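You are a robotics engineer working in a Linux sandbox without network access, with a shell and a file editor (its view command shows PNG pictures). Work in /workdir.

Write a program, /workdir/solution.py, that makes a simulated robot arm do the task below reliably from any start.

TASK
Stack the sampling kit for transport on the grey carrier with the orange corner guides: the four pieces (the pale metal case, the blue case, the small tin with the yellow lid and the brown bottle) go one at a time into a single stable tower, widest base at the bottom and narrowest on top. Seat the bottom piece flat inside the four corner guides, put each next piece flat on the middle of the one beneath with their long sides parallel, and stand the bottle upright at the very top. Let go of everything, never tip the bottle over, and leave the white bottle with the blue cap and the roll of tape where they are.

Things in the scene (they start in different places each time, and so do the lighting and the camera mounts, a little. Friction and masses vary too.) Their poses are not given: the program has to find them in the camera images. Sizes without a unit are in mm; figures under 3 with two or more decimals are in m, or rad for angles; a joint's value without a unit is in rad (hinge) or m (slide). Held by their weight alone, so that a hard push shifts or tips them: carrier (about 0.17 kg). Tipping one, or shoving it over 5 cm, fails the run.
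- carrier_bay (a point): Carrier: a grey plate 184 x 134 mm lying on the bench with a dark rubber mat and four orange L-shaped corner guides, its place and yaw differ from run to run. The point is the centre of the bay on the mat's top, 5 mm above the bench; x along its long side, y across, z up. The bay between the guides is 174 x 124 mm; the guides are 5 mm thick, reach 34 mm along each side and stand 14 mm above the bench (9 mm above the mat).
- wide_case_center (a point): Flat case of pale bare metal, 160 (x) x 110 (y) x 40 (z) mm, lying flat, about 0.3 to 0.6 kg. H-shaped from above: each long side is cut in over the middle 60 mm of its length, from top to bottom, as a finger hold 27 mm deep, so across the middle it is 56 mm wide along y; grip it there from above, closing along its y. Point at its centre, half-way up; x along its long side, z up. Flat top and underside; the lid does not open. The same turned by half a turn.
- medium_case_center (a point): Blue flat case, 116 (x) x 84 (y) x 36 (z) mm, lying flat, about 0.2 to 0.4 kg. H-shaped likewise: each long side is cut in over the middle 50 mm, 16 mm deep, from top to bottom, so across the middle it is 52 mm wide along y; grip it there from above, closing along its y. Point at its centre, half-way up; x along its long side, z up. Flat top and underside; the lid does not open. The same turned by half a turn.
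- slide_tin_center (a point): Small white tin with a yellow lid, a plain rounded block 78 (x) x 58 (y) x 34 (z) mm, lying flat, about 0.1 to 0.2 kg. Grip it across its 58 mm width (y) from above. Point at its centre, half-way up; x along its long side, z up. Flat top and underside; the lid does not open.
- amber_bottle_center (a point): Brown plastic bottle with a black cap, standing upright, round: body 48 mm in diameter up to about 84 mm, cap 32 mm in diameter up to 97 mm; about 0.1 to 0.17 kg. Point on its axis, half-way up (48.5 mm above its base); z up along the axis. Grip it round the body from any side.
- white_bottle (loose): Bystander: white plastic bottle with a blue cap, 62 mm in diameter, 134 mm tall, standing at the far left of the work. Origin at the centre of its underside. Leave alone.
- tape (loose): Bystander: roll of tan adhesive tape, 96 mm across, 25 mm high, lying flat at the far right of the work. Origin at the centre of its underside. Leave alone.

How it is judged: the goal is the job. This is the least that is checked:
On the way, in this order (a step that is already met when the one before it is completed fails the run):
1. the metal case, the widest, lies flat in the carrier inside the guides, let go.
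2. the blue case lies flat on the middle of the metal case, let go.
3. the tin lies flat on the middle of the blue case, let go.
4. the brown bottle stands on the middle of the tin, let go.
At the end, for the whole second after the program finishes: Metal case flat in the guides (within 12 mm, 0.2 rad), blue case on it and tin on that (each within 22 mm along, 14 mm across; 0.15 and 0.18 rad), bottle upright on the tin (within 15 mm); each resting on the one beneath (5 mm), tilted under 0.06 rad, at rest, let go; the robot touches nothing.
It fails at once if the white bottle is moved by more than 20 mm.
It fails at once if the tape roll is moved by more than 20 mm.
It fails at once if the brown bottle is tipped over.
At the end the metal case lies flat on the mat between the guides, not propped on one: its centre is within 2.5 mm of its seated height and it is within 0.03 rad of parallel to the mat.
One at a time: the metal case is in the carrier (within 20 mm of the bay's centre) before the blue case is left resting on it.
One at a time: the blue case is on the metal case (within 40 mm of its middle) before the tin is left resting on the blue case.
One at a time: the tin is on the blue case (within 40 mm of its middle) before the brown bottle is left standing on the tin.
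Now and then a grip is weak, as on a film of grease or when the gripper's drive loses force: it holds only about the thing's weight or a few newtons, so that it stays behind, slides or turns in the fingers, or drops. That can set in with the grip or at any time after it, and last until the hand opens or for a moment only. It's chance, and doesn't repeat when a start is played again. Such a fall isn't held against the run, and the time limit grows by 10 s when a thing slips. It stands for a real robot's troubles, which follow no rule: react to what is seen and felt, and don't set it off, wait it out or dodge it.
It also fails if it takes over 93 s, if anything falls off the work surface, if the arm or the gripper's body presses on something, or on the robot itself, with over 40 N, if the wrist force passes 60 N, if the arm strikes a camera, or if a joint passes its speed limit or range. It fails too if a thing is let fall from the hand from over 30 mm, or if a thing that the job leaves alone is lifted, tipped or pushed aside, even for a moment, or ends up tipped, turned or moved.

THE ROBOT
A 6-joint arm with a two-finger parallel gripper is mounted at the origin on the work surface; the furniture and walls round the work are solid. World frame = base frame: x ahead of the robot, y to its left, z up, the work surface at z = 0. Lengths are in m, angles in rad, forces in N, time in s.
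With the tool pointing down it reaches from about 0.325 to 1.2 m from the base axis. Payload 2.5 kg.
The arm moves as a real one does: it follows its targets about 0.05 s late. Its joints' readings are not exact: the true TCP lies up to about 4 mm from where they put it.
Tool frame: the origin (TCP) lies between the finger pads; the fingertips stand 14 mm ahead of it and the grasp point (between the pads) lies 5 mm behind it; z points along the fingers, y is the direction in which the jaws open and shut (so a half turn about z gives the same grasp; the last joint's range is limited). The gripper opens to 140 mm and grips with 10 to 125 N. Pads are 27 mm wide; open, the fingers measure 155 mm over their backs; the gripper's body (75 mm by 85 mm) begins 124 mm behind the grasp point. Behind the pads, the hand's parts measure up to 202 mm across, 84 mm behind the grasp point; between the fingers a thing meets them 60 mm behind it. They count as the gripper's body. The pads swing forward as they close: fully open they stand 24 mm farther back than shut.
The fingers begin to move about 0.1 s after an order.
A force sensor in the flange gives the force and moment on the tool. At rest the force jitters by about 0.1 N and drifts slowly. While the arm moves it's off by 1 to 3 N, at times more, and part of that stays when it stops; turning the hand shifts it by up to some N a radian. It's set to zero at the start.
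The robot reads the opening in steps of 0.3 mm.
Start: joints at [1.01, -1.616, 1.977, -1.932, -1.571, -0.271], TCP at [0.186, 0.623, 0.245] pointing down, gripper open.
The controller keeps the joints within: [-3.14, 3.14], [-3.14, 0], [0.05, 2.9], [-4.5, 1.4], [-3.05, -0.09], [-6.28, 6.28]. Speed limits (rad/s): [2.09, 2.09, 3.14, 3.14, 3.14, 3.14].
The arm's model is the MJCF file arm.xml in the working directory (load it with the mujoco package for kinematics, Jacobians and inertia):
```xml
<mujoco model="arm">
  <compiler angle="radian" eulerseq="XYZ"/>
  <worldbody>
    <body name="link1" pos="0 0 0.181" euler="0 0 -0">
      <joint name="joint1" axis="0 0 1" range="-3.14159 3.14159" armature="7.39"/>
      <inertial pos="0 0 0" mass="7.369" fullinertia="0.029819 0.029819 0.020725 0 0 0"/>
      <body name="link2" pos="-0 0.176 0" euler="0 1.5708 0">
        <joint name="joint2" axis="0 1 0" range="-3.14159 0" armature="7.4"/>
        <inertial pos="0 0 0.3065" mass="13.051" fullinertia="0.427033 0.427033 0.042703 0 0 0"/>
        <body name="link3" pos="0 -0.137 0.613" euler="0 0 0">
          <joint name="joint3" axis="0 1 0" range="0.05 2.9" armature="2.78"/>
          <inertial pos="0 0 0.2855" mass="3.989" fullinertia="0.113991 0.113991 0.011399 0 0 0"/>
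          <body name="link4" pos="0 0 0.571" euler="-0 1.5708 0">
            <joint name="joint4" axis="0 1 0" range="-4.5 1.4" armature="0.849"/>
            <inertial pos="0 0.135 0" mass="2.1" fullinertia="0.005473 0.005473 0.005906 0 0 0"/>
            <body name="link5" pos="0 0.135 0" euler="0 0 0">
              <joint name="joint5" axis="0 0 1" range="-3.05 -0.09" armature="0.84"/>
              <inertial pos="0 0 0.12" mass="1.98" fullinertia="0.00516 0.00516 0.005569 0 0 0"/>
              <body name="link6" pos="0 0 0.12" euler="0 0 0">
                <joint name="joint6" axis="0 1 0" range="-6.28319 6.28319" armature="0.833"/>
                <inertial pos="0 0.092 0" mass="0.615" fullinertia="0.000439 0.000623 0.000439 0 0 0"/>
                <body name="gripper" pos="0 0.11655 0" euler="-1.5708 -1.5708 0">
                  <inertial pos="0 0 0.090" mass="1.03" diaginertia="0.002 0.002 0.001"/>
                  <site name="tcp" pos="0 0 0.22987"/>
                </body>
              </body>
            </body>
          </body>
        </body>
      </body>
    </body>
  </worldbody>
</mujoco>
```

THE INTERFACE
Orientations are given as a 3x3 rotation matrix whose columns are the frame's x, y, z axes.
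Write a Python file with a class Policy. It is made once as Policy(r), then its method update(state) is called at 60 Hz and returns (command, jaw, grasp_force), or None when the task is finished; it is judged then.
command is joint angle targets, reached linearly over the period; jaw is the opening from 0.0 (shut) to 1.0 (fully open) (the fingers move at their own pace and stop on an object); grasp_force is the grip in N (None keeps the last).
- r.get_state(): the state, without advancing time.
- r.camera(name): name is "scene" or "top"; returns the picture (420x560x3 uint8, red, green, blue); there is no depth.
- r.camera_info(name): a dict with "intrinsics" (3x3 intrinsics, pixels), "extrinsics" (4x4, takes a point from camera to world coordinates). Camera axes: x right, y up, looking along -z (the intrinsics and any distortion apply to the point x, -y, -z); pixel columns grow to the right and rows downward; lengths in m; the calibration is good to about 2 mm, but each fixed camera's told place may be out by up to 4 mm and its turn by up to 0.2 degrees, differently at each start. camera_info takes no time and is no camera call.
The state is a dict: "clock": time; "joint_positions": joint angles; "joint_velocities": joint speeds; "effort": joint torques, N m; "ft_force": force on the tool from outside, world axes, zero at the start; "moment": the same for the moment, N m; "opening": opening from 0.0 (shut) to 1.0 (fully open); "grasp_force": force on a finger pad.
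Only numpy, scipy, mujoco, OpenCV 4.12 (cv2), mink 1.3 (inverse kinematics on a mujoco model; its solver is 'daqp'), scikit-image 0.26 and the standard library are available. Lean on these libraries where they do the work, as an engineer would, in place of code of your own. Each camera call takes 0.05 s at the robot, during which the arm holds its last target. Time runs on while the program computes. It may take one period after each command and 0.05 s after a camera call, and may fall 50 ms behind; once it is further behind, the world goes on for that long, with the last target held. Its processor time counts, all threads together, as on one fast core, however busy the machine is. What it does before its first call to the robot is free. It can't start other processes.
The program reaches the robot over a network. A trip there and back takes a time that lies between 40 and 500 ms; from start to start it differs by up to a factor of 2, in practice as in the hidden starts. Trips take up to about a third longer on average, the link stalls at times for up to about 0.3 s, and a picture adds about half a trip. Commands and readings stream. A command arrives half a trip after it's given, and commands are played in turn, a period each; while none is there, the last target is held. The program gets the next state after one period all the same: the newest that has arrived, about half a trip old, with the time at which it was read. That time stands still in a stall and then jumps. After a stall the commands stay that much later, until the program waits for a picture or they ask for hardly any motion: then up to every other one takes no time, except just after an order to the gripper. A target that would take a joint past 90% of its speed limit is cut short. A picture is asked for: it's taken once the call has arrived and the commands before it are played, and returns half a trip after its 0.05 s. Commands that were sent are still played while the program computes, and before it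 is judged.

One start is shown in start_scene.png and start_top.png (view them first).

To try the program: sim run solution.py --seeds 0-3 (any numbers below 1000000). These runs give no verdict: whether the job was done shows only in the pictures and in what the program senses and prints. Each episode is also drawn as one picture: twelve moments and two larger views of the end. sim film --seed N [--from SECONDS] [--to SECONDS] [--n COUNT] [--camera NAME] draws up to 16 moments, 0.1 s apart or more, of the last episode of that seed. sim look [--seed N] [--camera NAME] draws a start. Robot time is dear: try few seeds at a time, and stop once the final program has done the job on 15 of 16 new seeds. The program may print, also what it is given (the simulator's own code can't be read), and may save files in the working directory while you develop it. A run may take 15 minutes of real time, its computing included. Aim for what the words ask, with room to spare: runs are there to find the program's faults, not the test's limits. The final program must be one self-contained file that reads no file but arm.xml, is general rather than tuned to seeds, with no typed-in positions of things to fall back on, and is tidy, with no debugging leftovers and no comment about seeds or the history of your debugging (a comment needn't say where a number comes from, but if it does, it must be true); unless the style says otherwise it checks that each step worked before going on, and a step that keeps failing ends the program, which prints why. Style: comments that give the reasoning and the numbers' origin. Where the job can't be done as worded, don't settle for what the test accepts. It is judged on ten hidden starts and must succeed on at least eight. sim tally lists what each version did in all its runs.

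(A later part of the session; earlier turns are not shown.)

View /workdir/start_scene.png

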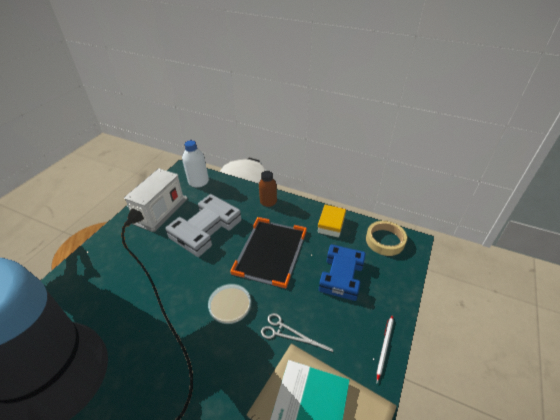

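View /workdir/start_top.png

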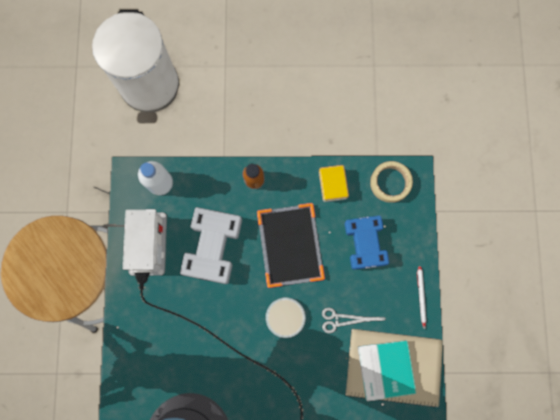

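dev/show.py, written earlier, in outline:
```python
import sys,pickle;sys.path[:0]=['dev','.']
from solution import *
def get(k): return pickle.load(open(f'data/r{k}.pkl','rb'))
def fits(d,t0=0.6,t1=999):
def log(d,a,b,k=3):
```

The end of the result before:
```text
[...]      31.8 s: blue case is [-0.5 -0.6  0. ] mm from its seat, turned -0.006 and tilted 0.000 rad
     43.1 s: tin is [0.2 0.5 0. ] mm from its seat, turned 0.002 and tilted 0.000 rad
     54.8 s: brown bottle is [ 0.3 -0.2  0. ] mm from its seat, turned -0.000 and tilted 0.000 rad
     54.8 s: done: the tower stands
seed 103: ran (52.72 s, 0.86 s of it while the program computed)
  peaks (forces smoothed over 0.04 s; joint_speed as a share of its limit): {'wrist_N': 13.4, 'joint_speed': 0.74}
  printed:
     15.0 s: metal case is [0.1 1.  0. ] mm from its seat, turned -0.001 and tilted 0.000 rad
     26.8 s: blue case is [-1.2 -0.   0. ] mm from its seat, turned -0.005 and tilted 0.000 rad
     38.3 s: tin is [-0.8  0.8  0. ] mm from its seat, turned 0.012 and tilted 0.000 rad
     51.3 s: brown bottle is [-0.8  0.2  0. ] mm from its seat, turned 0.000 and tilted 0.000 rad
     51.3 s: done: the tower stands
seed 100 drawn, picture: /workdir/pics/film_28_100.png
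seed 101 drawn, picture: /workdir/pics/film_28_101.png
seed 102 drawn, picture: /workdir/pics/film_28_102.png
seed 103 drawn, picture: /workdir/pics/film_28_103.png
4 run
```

```bash
cd /workdir; sim run solution.py --seeds 104-109
```

```text
seed 104: ran (59.92 s, 1.27 s of it while the program computed)
  peaks (forces smoothed over 0.04 s; joint_speed as a share of its limit): {'wrist_N': 10.77, 'joint_speed': 0.74}
  printed:
     14.7 s: metal case is [0.7 0.5 0. ] mm from its seat, turned -0.002 and tilted 0.000 rad
     25.9 s: blue case is [-0.6  0.2  0. ] mm from its seat, turned -0.003 and tilted 0.000 rad
     32.0 s: tin: the grip is weak
     34.4 s: tin is [162.6 -72.4 -81. ] mm from its seat, turned 0.075 and tilted 0.000 rad
     45.5 s: tin is [0.  0.4 0. ] mm from its seat, turned -0.011 and tilted 0.000 rad
     53.3 s: brown bottle hangs [ 2.  0. 25.] mm from its seat, tilted 0.07 rad
     58.5 s: brown bottle is [-0.3  0.1  0. ] mm from its seat, turned 0.000 and tilted 0.000 rad
     58.5 s: done: the tower stands
seed 105: ran (49.95 s, 1.03 s of it while the program computed)
  peaks (forces smoothed over 0.04 s; joint_speed as a share of its limit): {'wrist_N': 17.21, 'joint_speed': 0.74}
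  printed:
     12.8 s: metal case is [0.3 0.  0. ] mm from its seat, turned 0.002 and tilted 0.000 rad
     24.9 s: blue case is [-1.6 -0.8  0. ] mm from its seat, turned -0.000 and tilted 0.000 rad
     36.5 s: tin is [-0.9 -0.4  0. ] mm from its seat, turned 0.005 and tilted 0.000 rad
     48.5 s: brown bottle is [-1.2 -0.7  0. ] mm from its seat, turned 0.000 and tilted 0.000 rad
     48.5 s: done: the tower stands
seed 106: ran (55.03 s, 0.83 s of it while the program computed)
  peaks (forces smoothed over 0.04 s; joint_speed as a share of its limit): {'wrist_N': 20.21, 'joint_speed': 0.75}
  printed:
     15.4 s: metal case is [-1.8  0.6  0. ] mm from its seat, turned -0.001 and tilted 0.000 rad
     27.9 s: blue case is [-3.2 -0.7  0. ] mm from its seat, turned -0.005 and tilted 0.000 rad
     40.8 s: tin is [-0.3  0.1  0. ] mm from its seat, turned -0.007 and tilted 0.000 rad
     53.6 s: brown bottle is [-0.6 -0.2  0. ] mm from its seat, turned -0.000 and tilted 0.000 rad
     53.6 s: done: the tower stands
seed 107: ran (53.93 s, 0.92 s of it while the program computed)
  peaks (forces smoothed over 0.04 s; joint_speed as a share of its limit): {'wrist_N': 11.68, 'joint_speed': 0.75}
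  printed:
     13.9 s: metal case is [0.2 0.4 0. ] mm from its seat, turned 0.000 and tilted 0.000 rad
     26.7 s: blue case is [-2.2 -0.4  0. ] mm from its seat, turned -0.002 and tilted 0.000 rad
     39.2 s: tin is [-1.4  0.   0. ] mm from its seat, turned -0.002 and tilted 0.000 rad
     52.5 s: brown bottle is [-0.5  0.   0. ] mm from its seat, turned -0.000 and tilted 0.000 rad
     52.5 s: done: the tower stands
seed 108: ran (63.4 s, 1.35 s of it while the program computed)
  peaks (forces smoothed over 0.04 s; joint_speed as a share of its limit): {'wrist_N': 13.63, 'joint_speed': 0.75}
  printed:
     14.1 s: metal case is [-0.8  0.7  0. ] mm from its seat, turned -0.001 and tilted 0.000 rad
     27.0 s: blue case is [-2.7 -0.8  0. ] mm from its seat, turned -0.000 and tilted 0.000 rad
     33.4 s: tin: the grip is weak
     36.1 s: tin is [148.3 112.4 -81. ] mm from its seat, turned 0.014 and tilted 0.000 rad
     48.4 s: tin is [-0.1  0.   0. ] mm from its seat, turned 0.000 and tilted 0.000 rad
     61.9 s: brown bottle is [-0.1 -0.1  0. ] mm from its seat, turned 0.000 and tilted 0.000 rad
     61.9 s: done: the tower stands
seed 109: ran (56.44 s, 1.88 s of it while the program computed)
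  peaks (forces smoothed over 0.04 s; joint_speed as a share of its limit): {'wrist_N': 12.4, 'joint_speed': 0.75}
  printed:
     15.9 s: metal case is [-1.7  0.   0. ] mm from its seat, turned -0.004 and tilted 0.000 rad
     28.3 s: blue case is [-3.1 -1.2  0. ] mm from its seat, turned -0.009 and tilted 0.000 rad
     41.3 s: tin is [-0.6  0.4  0. ] mm from its seat, turned 0.018 and tilted 0.000 rad
     54.6 s: brown bottle is [-0.9 -0.2  0. ] mm from its seat, turned 0.000 and tilted 0.000 rad
     54.6 s: done: the tower stands
seed 104 drawn, picture: /workdir/pics/film_34_104.png
seed 105 drawn, picture: /workdir/pics/film_34_105.png
seed 106 drawn, picture: /workdir/pics/film_34_106.png
seed 107 drawn, picture: /workdir/pics/film_34_107.png
seed 108 drawn, picture: /workdir/pics/film_34_108.png
seed 109 drawn, picture: /workdir/pics/film_34_109.png
6 run
```

```bash
cd /workdir; python -c "
import sys;sys.path[:0]=['dev']
from show import *
d=get(286994);log(d,40.2,43.2,9)"; sim run solution.py --seeds 110-115
```

```text
40.22 [ 587.1 -324.    21.8] lag [ 0.2 -0.2  8.3] F [ 6.9 -5.8 -2.3] M [-0.2  -0.23 -0.08] [57.2 19.4  0. ]
40.37 [ 587.2 -324.2   31.7] lag [ 0.1 -0.1  3.3] F [ 6.4 -5.8 -0.9] M [-0.2  -0.2  -0.07] [57.2 19.4  0. ]
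40.80 [ 587.2 -324.2   34.9] lag [ 0.1 -0.1  0.1] F [ 6.7 -5.3 -1.3] M [-0.17 -0.22 -0.07] [57.2 19.4  0. ]
40.95 [ 587.2 -324.2   34.9] lag [ 0.1 -0.1 -0.6] F [ 6.4 -5.3 -1.2] M [-0.17 -0.2  -0.07] [57.2 19.4  0. ]
41.09 [ 587.2 -324.2   34.1] lag [ 0.1 -0.1 -0.9] F [ 6.7 -5.8 -0.9] M [-0.18 -0.21 -0.08] [57.2 19.4  0. ]
41.25 [ 587.2 -324.2   32.9] lag [ 0.1 -0.1 -1.5] F [ 7.2 -6.  -1.7] M [-0.2  -0.23 -0.08] [57.2 19.4  0. ]
41.40 [ 587.3 -324.2   30.7] lag [ 0.  -0.  -2.4] F [ 7.  -6.4 -1.1] M [-0.2  -0.22 -0.07] [57.2 19.4  0. ]
41.55 [ 587.2 -324.2   27.7] lag [ 0.1 -0.1 -2.3] F [ 6.2 -5.4 -0.9] M [-0.17 -0.2  -0.07] [57.2 19.4  0. ]
41.69 [ 587.2 -324.1   25.2] lag [ 0.1 -0.1 -1.3] F [ 6.2 -5.9 -1.3] M [-0.17 -0.19 -0.07] [57.2 19.4  0. ]
41.85 [ 587.2 -324.2   23.6] lag [ 0.1 -0.1 -0.8] F [ 6.1 -6.3 -1.5] M [-0.21 -0.21 -0.06] [57.2 19.4  0. ]
42.00 [ 587.2 -324.2   22.6] lag [ 0.1 -0.1 -0.8] F [ 7.2 -6.5 -0.8] M [-0.21 -0.23 -0.07] [57.2 19.4  0. ]
42.15 [ 587.2 -324.2   21.5] lag [ 0.1 -0.1 -0.8] F [ 7.1 -6.4 -1.4] M [-0.21 -0.23 -0.07] [57.2 19.4  0. ]
42.29 [ 587.2 -324.2   20.5] lag [ 0.1 -0.1 -0.9] F [ 7.  -6.8 -1.2] M [-0.22 -0.22 -0.07] [57.2 19.4  0. ]
42.44 [ 587.4 -324.2   19.6] lag [-0.1 -0.  -1. ] F [ 6.5 -5.9  2.6] M [ 0.11 -0.14 -0.07] [57.2 20.   0. ]
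42.60 [ 587.4 -324.2   18.6] lag [-0.1  0.  -1. ] F [ 6.6 -6.1  2.5] M [ 0.12 -0.17 -0.07] [57.2 20.5  0. ]
42.74 [ 587.4 -324.2   17.6] lag [-0.1  0.  -1.1] F [ 7.2 -5.6  2.3] M [ 0.14 -0.17 -0.07] [57.2 21.1  0. ]
42.90 [ 587.4 -324.2   16.5] lag [-0.1  0.  -0.3] F [ 7.  -4.8  2.1] M [ 0.13 -0.19 -0.07] [57.2 19.7 88. ]
43.05 [ 587.3 -324.2   16.2] lag [-0.  0. -0.] F [ 7.  -6.3  0.4] M [-0.21 -0.22 -0.08] [63.1  0.  88. ]
43.19 [ 587.3 -324.2   16.2] lag [-0.  -0.   0.4] F [ 7.  -6.3  0.5] M [-0.2  -0.23 -0.08] [87.9  0.  88. ]
seed 110: ran (54.93 s, 0.9 s of it while the program computed)
  peaks (forces smoothed over 0.04 s; joint_speed as a share of its limit): {'wrist_N': 14.13, 'joint_speed': 0.75}
  printed:
     15.2 s: metal case is [-0.5  0.6  0. ] mm from its seat, turned -0.004 and tilted 0.000 rad
     27.4 s: blue case is [-1.7 -0.2  0. ] mm from its seat, turned 0.002 and tilted 0.000 rad
     40.7 s: tin is [0.3 0.2 0. ] mm from its seat, turned 0.010 and tilted 0.000 rad
     53.5 s: brown bottle is [ 0.3 -0.5  0. ] mm from its seat, turned 0.000 and tilted 0.000 rad
     53.5 s: done: the tower stands
seed 111: ran (67.43 s, 1.48 s of it while the program computed)
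  peaks (forces smoothed over 0.04 s; joint_speed as a share of its limit): {'wrist_N': 11.19, 'joint_speed': 0.75}
  printed:
     15.0 s: metal case is [-0.4  0.7  0. ] mm from its seat, turned -0.001 and tilted 0.000 rad
     19.1 s: blue case: it slipped on lifting
     21.6 s: blue case is [ 20.  181.8 -45. ] mm from its seat, turned 0.114 and tilted 0.000 rad
     25.8 s: blue case: it slipped on lifting
     28.4 s: blue case is [ 20.  181.6 -45. ] mm from its seat, turned 0.118 and tilted 0.000 rad
     40.6 s: blue case is [-2.1 -0.3  0. ] mm from its seat, turned -0.004 and tilted 0.000 rad
     52.7 s: tin is [0.1 0.1 0. ] mm from its seat, turned 0.006 and tilted 0.000 rad
     66.0 s: brown bottle is [ 0.1 -0.4  0. ] mm from its seat, turned -0.000 and tilted 0.000 rad
     66.0 s: done: the tower stands
seed 112: ran (52.49 s, 0.92 s of it while the program computed)
  peaks (forces smoothed over 0.04 s; joint_speed as a share of its limit): {'wrist_N': 10.08, 'joint_speed': 0.74}
  printed:
     15.1 s: metal case is [0.4 0.6 0. ] mm from its seat, turned 0.001 and tilted 0.000 rad
     26.5 s: blue case is [-0.2  0.1  0. ] mm from its seat, turned -0.000 and tilted 0.000 rad
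     38.3 s: tin is [-0.3  0.5  0. ] mm from its seat, turned -0.000 and tilted 0.000 rad
     51.0 s: brown bottle is [ 0.2 -0.1  0. ] mm from its seat, turned 0.000 and tilted 0.000 rad
     51.0 s: done: the tower stands
seed 113: ran (59.39 s, 1.32 s of it while the program computed)
  peaks (forces smoothed over 0.04 s; joint_speed as a share of its limit): {'wrist_N': 13.56, 'joint_speed': 0.75}
  printed:
     13.4 s: metal case is [-0.1 -0.2  0. ] mm from its seat, turned -0.001 and tilted 0.000 rad
     24.1 s: blue case is [-1.  -1.3  0. ] mm from its seat, turned -0.008 and tilted 0.000 rad
     35.6 s: tin is [-0.3 -0.3  0. ] mm from its seat, turned -0.003 and tilted 0.000 rad
     47.7 s: brown bottle is [ 1.4 -1.2 -0.9] mm from its seat, turned 0.000 and tilted 0.030 rad
     58.0 s: brown bottle is [ 0.3 -1.5 -1.3] mm from its seat, turned -0.000 and tilted 0.025 rad
     58.0 s: done: the tower stands
seed 114: ran (60.0 s, 1.15 s of it while the program computed)
  peaks (forces smoothed over 0.04 s; joint_speed as a share of its limit): {'wrist_N': 14.92, 'joint_speed': 0.77}
  printed:
     12.8 s: metal case is [0.3 0.4 0. ] mm from its seat, turned -0.001 and tilted 0.000 rad
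     24.7 s: blue case is [-1.8 -1.4  0. ] mm from its seat, turned -0.007 and tilted 0.000 rad
     36.4 s: tin is [-0.5 -0.3  0. ] mm from its seat, turned 0.005 and tilted 0.000 rad
     48.6 s: brown bottle is [ 2.1 -0.8 -0.4] mm from its seat, turned -0.000 and tilted 0.041 rad
     58.6 s: brown bottle is [-1.2 -0.5  0. ] mm from its seat, turned -0.000 and tilted 0.000 rad
     58.6 s: done: the tower stands
seed 115: ran (62.3 s, 1.48 s of it while the program computed)
  peaks (forces smoothed over 0.04 s; joint_speed as a share of its limit): {'wrist_N': 13.62, 'joint_speed': 0.75}
  printed:
      6.2 s: metal case: it slipped on lifting
      8.9 s: metal case is [ -20.1 -180.3   -5. ] mm from its seat, turned -0.175 and tilted 0.000 rad
     20.5 s: metal case is [ 0.1 -0.   0. ] mm from its seat, turned -0.001 and tilted 0.000 rad
     24.7 s: blue case: the grip has gone weak
     26.6 s: blue case is [ 35.9 191.8 -45. ] mm from its seat, turned -0.413 and tilted 0.000 rad
     37.7 s: blue case is [-1.7 -1.5  0. ] mm from its seat, turned -0.005 and tilted 0.000 rad
     48.9 s: tin is [-0.5 -0.3  0. ] mm from its seat, turned 0.001 and tilted 0.000 rad
     60.9 s: brown bottle is [-1.2 -0.1  0. ] mm from its seat, turned -0.000 and tilted 0.000 rad
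     60.9 s: done: the tower stands
seed 110 drawn, picture: /workdir/pics/film_40_110.png
seed 111 drawn, picture: /workdir/pics/film_40_111.png
seed 112 drawn, picture: /workdir/pics/film_40_112.png
seed 113 drawn, picture: /workdir/pics/film_40_113.png
seed 114 drawn, picture: /workdir/pics/film_40_114.png
seed 115 drawn, picture: /workdir/pics/film_40_115.png
6 run
```

```bash
cd /workdir; python - <<'E'
import cv2,glob,numpy as np
T=[];S=[]
for s in range(100,116):
    im=cv2.imread(glob.glob(f'pics/film_*_{s}.png')[0])[675:]
    a=im[130:330,100:500].copy(); b=im[110:330,760:1080].copy()
    cv2.putText(a,str(s),(5,190),0,.6,(0,255,255),2); cv2.putText(b,str(s),(5,20),0,.6,(0,255,255),2)
    T.append(cv2.resize(a,None,fx=1.2,fy=1.2));S.append(cv2.resize(b,None,fx=1.5,fy=1.5,interpolation=cv2.INTER_CUBIC))
for n,L in (('a',T),('b',S)): cv2.imwrite(f'/tmp/{n}.png',np.vstack([np.hstack(L[i:i+4]) for i in range(0,16,4)]))
E
sim tally
```

View /tmp/a.png

View /tmp/b.png

```text
version 1, dev/grab.py: 6 runs, on seeds 0-5; peak wrist force 0 N, highest fall 0 mm, largest shift of a thing to be left alone 0 mm
version 2, dev/dbg.py: 1 runs, on seeds 0; peak wrist force 14 N, highest fall 16 mm, largest shift of a thing to be left alone 0 mm
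version 3, dev/dbg.py: 2 runs, on seeds 0-1; peak wrist force 17 N, highest fall 0 mm, largest shift of a thing to be left alone 0 mm
version 4, dev/dbg.py: 10 runs, on seeds 0-9; peak wrist force 38 N, highest fall 0 mm, largest shift of a thing to be left alone 0 mm
version 5, dev/dbg_inj.py: 1 runs, on seeds 0; peak wrist force 64 N, highest fall 5 mm, largest shift of a thing to be left alone 0 mm
version 6, dev/dbg_inj.py: 1 runs, on seeds 0; peak wrist force 13 N, highest fall 15 mm, largest shift of a thing to be left alone 0 mm
version 7, dev/dbg_inj.py: 1 runs, on seeds 4; peak wrist force 10 N, highest fall 105 mm, largest shift of a thing to be left alone 0 mm
version 8, dev/dbg_inj.py: 1 runs, on seeds 0; peak wrist force 17 N, highest fall 18 mm, largest shift of a thing to be left alone 0 mm
version 9, dev/dbg_inj.py: 1 runs, on seeds 5; peak wrist force 13 N, highest fall 15 mm, largest shift of a thing to be left alone 0 mm
version 10, solution.py as it stands: 16 runs, on seeds 100-115; peak wrist force 20 N, highest fall 8 mm, largest shift of a thing to be left alone 0 mm
```

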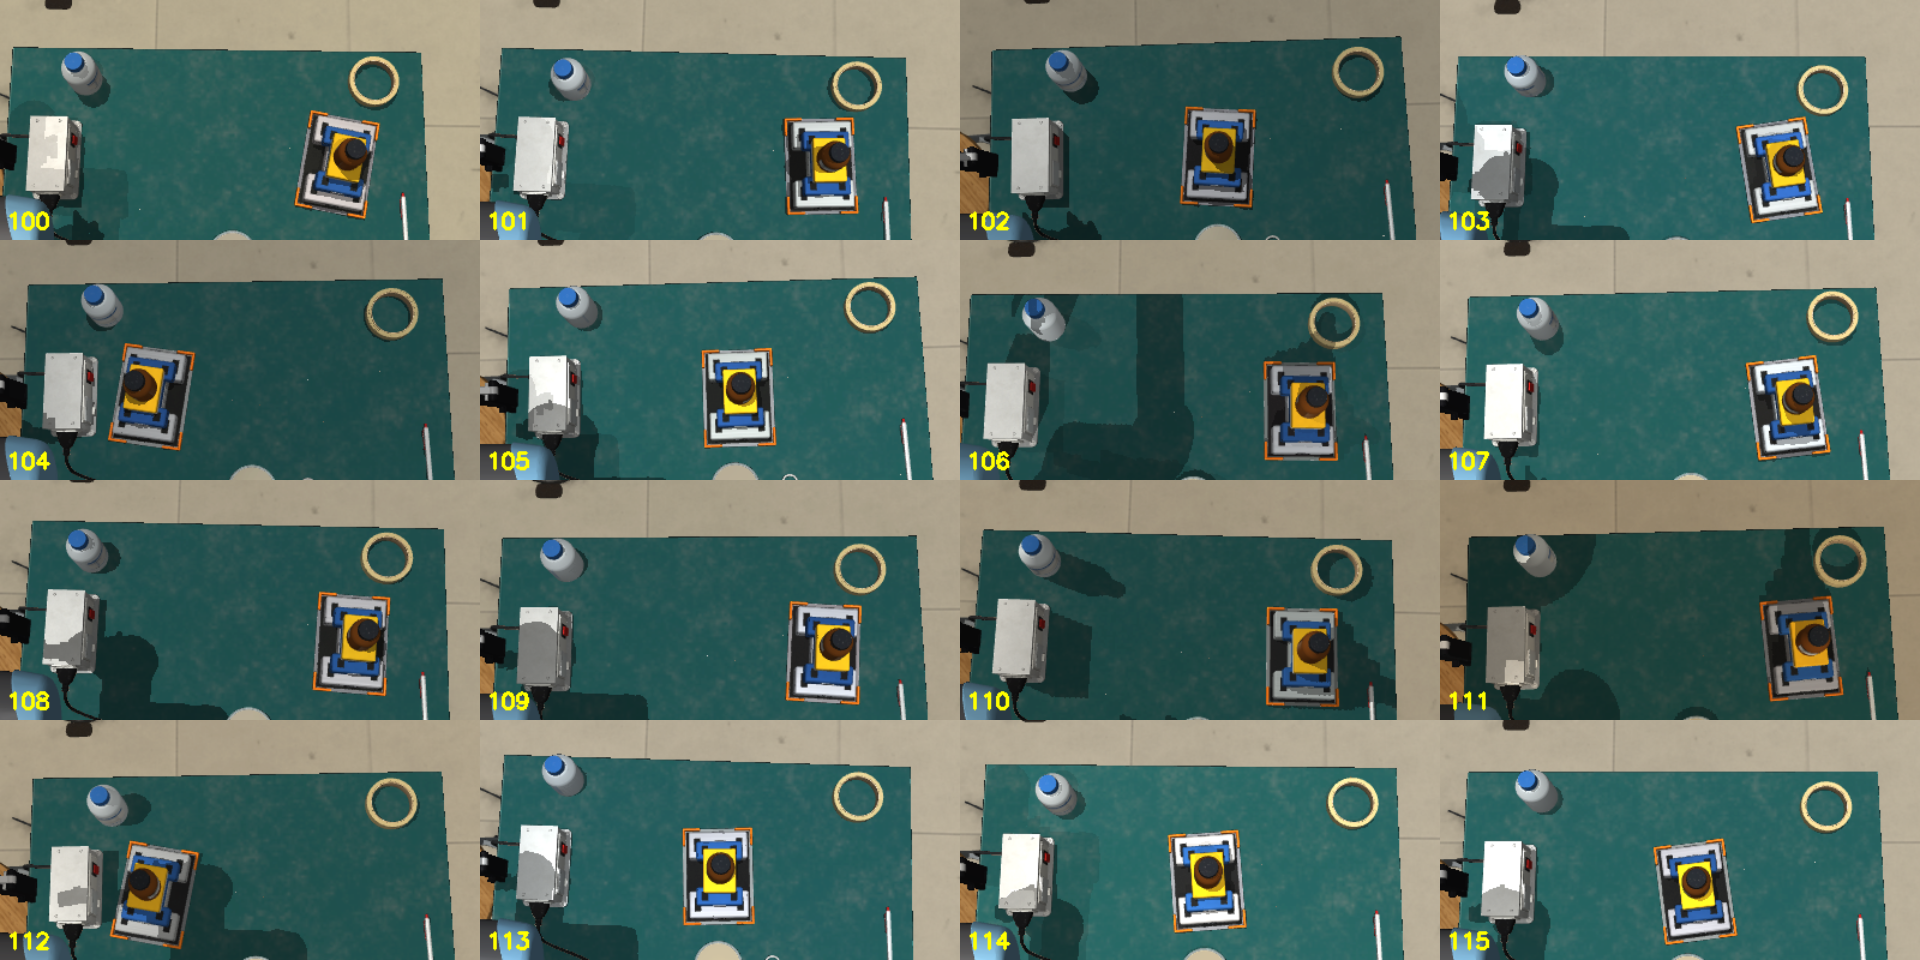

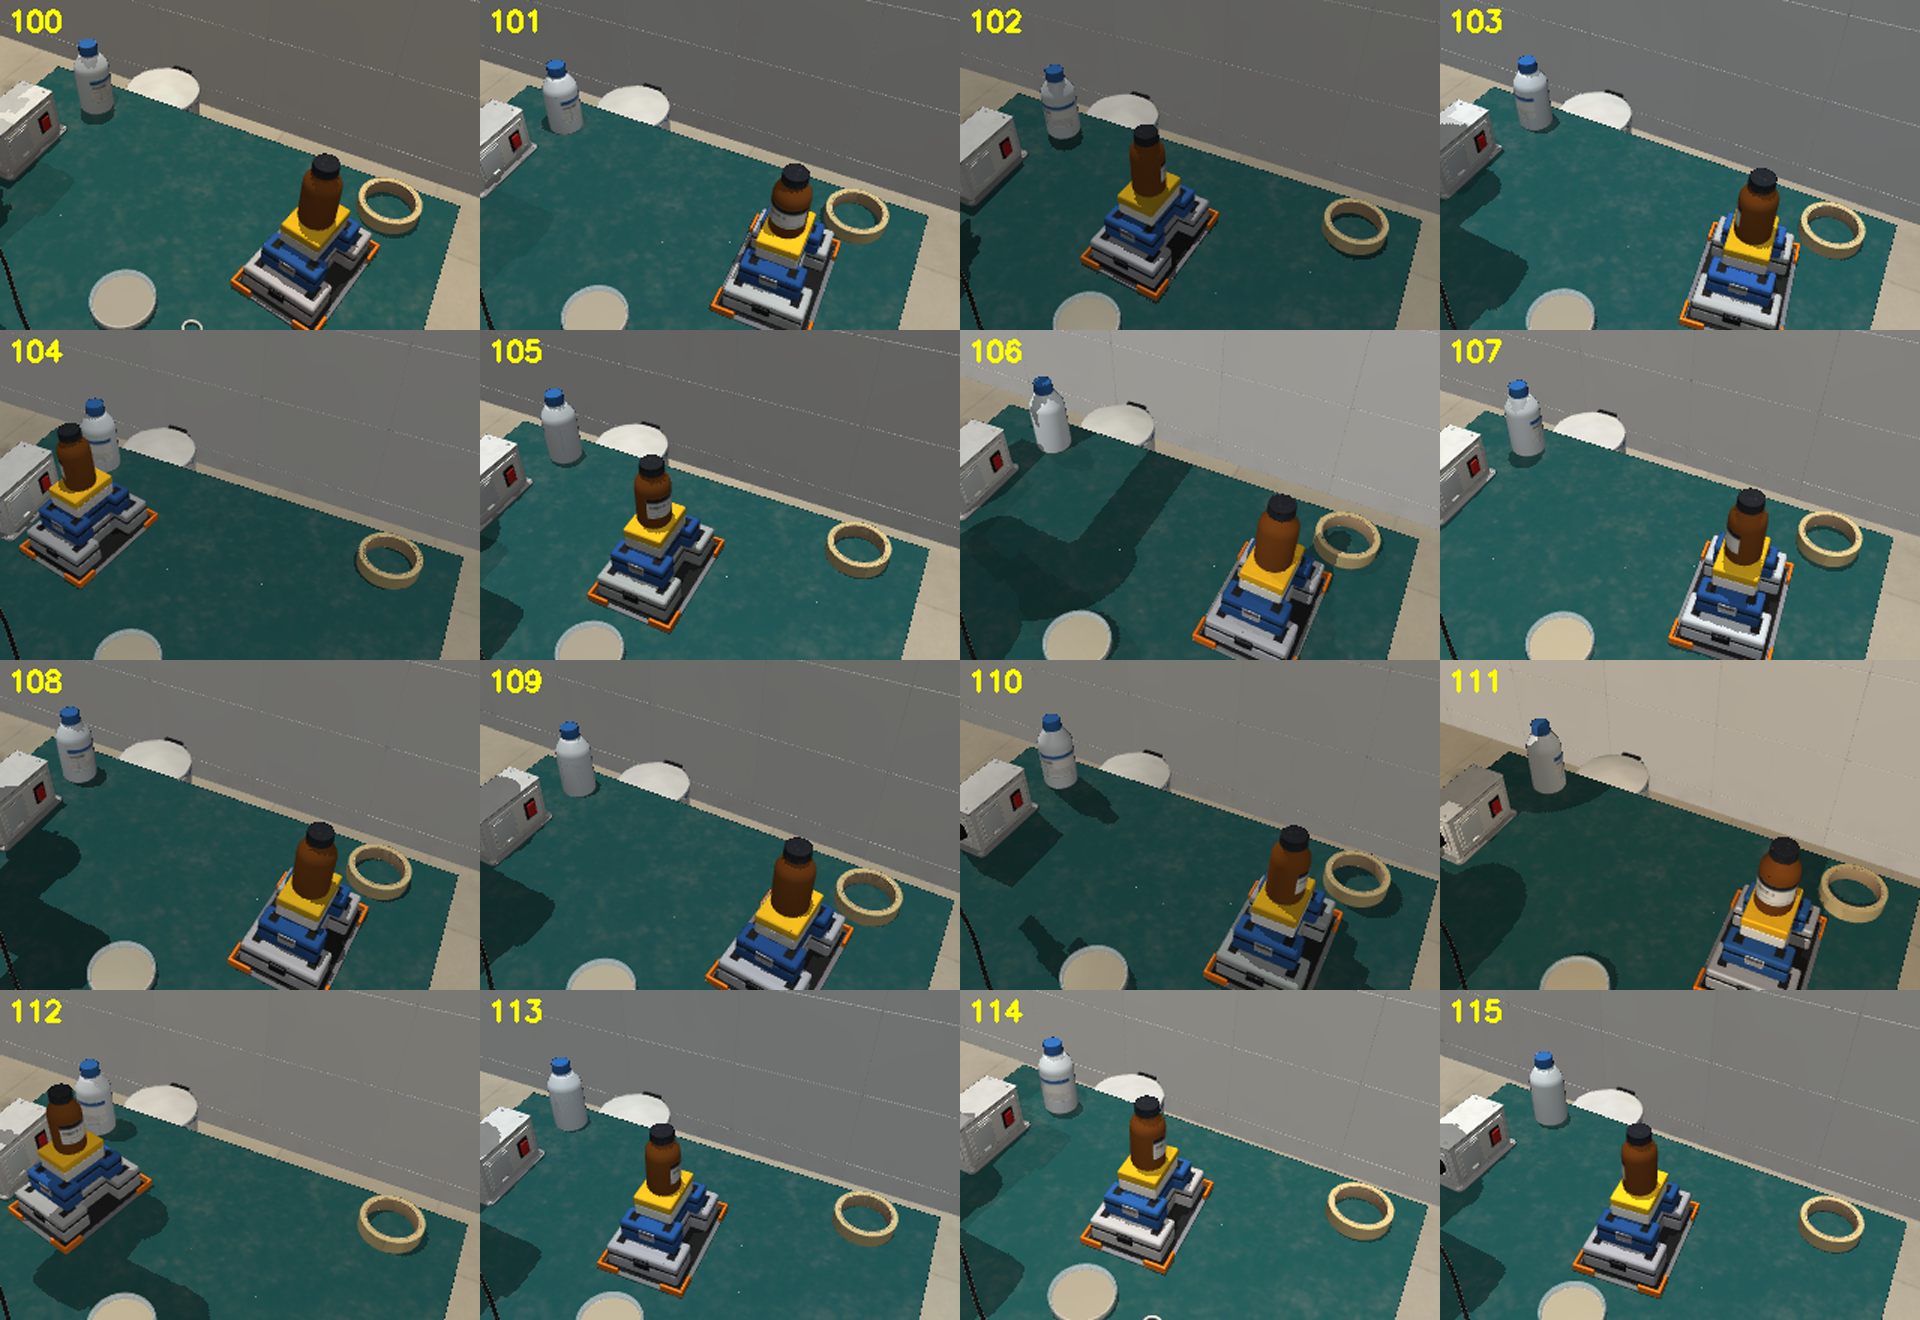

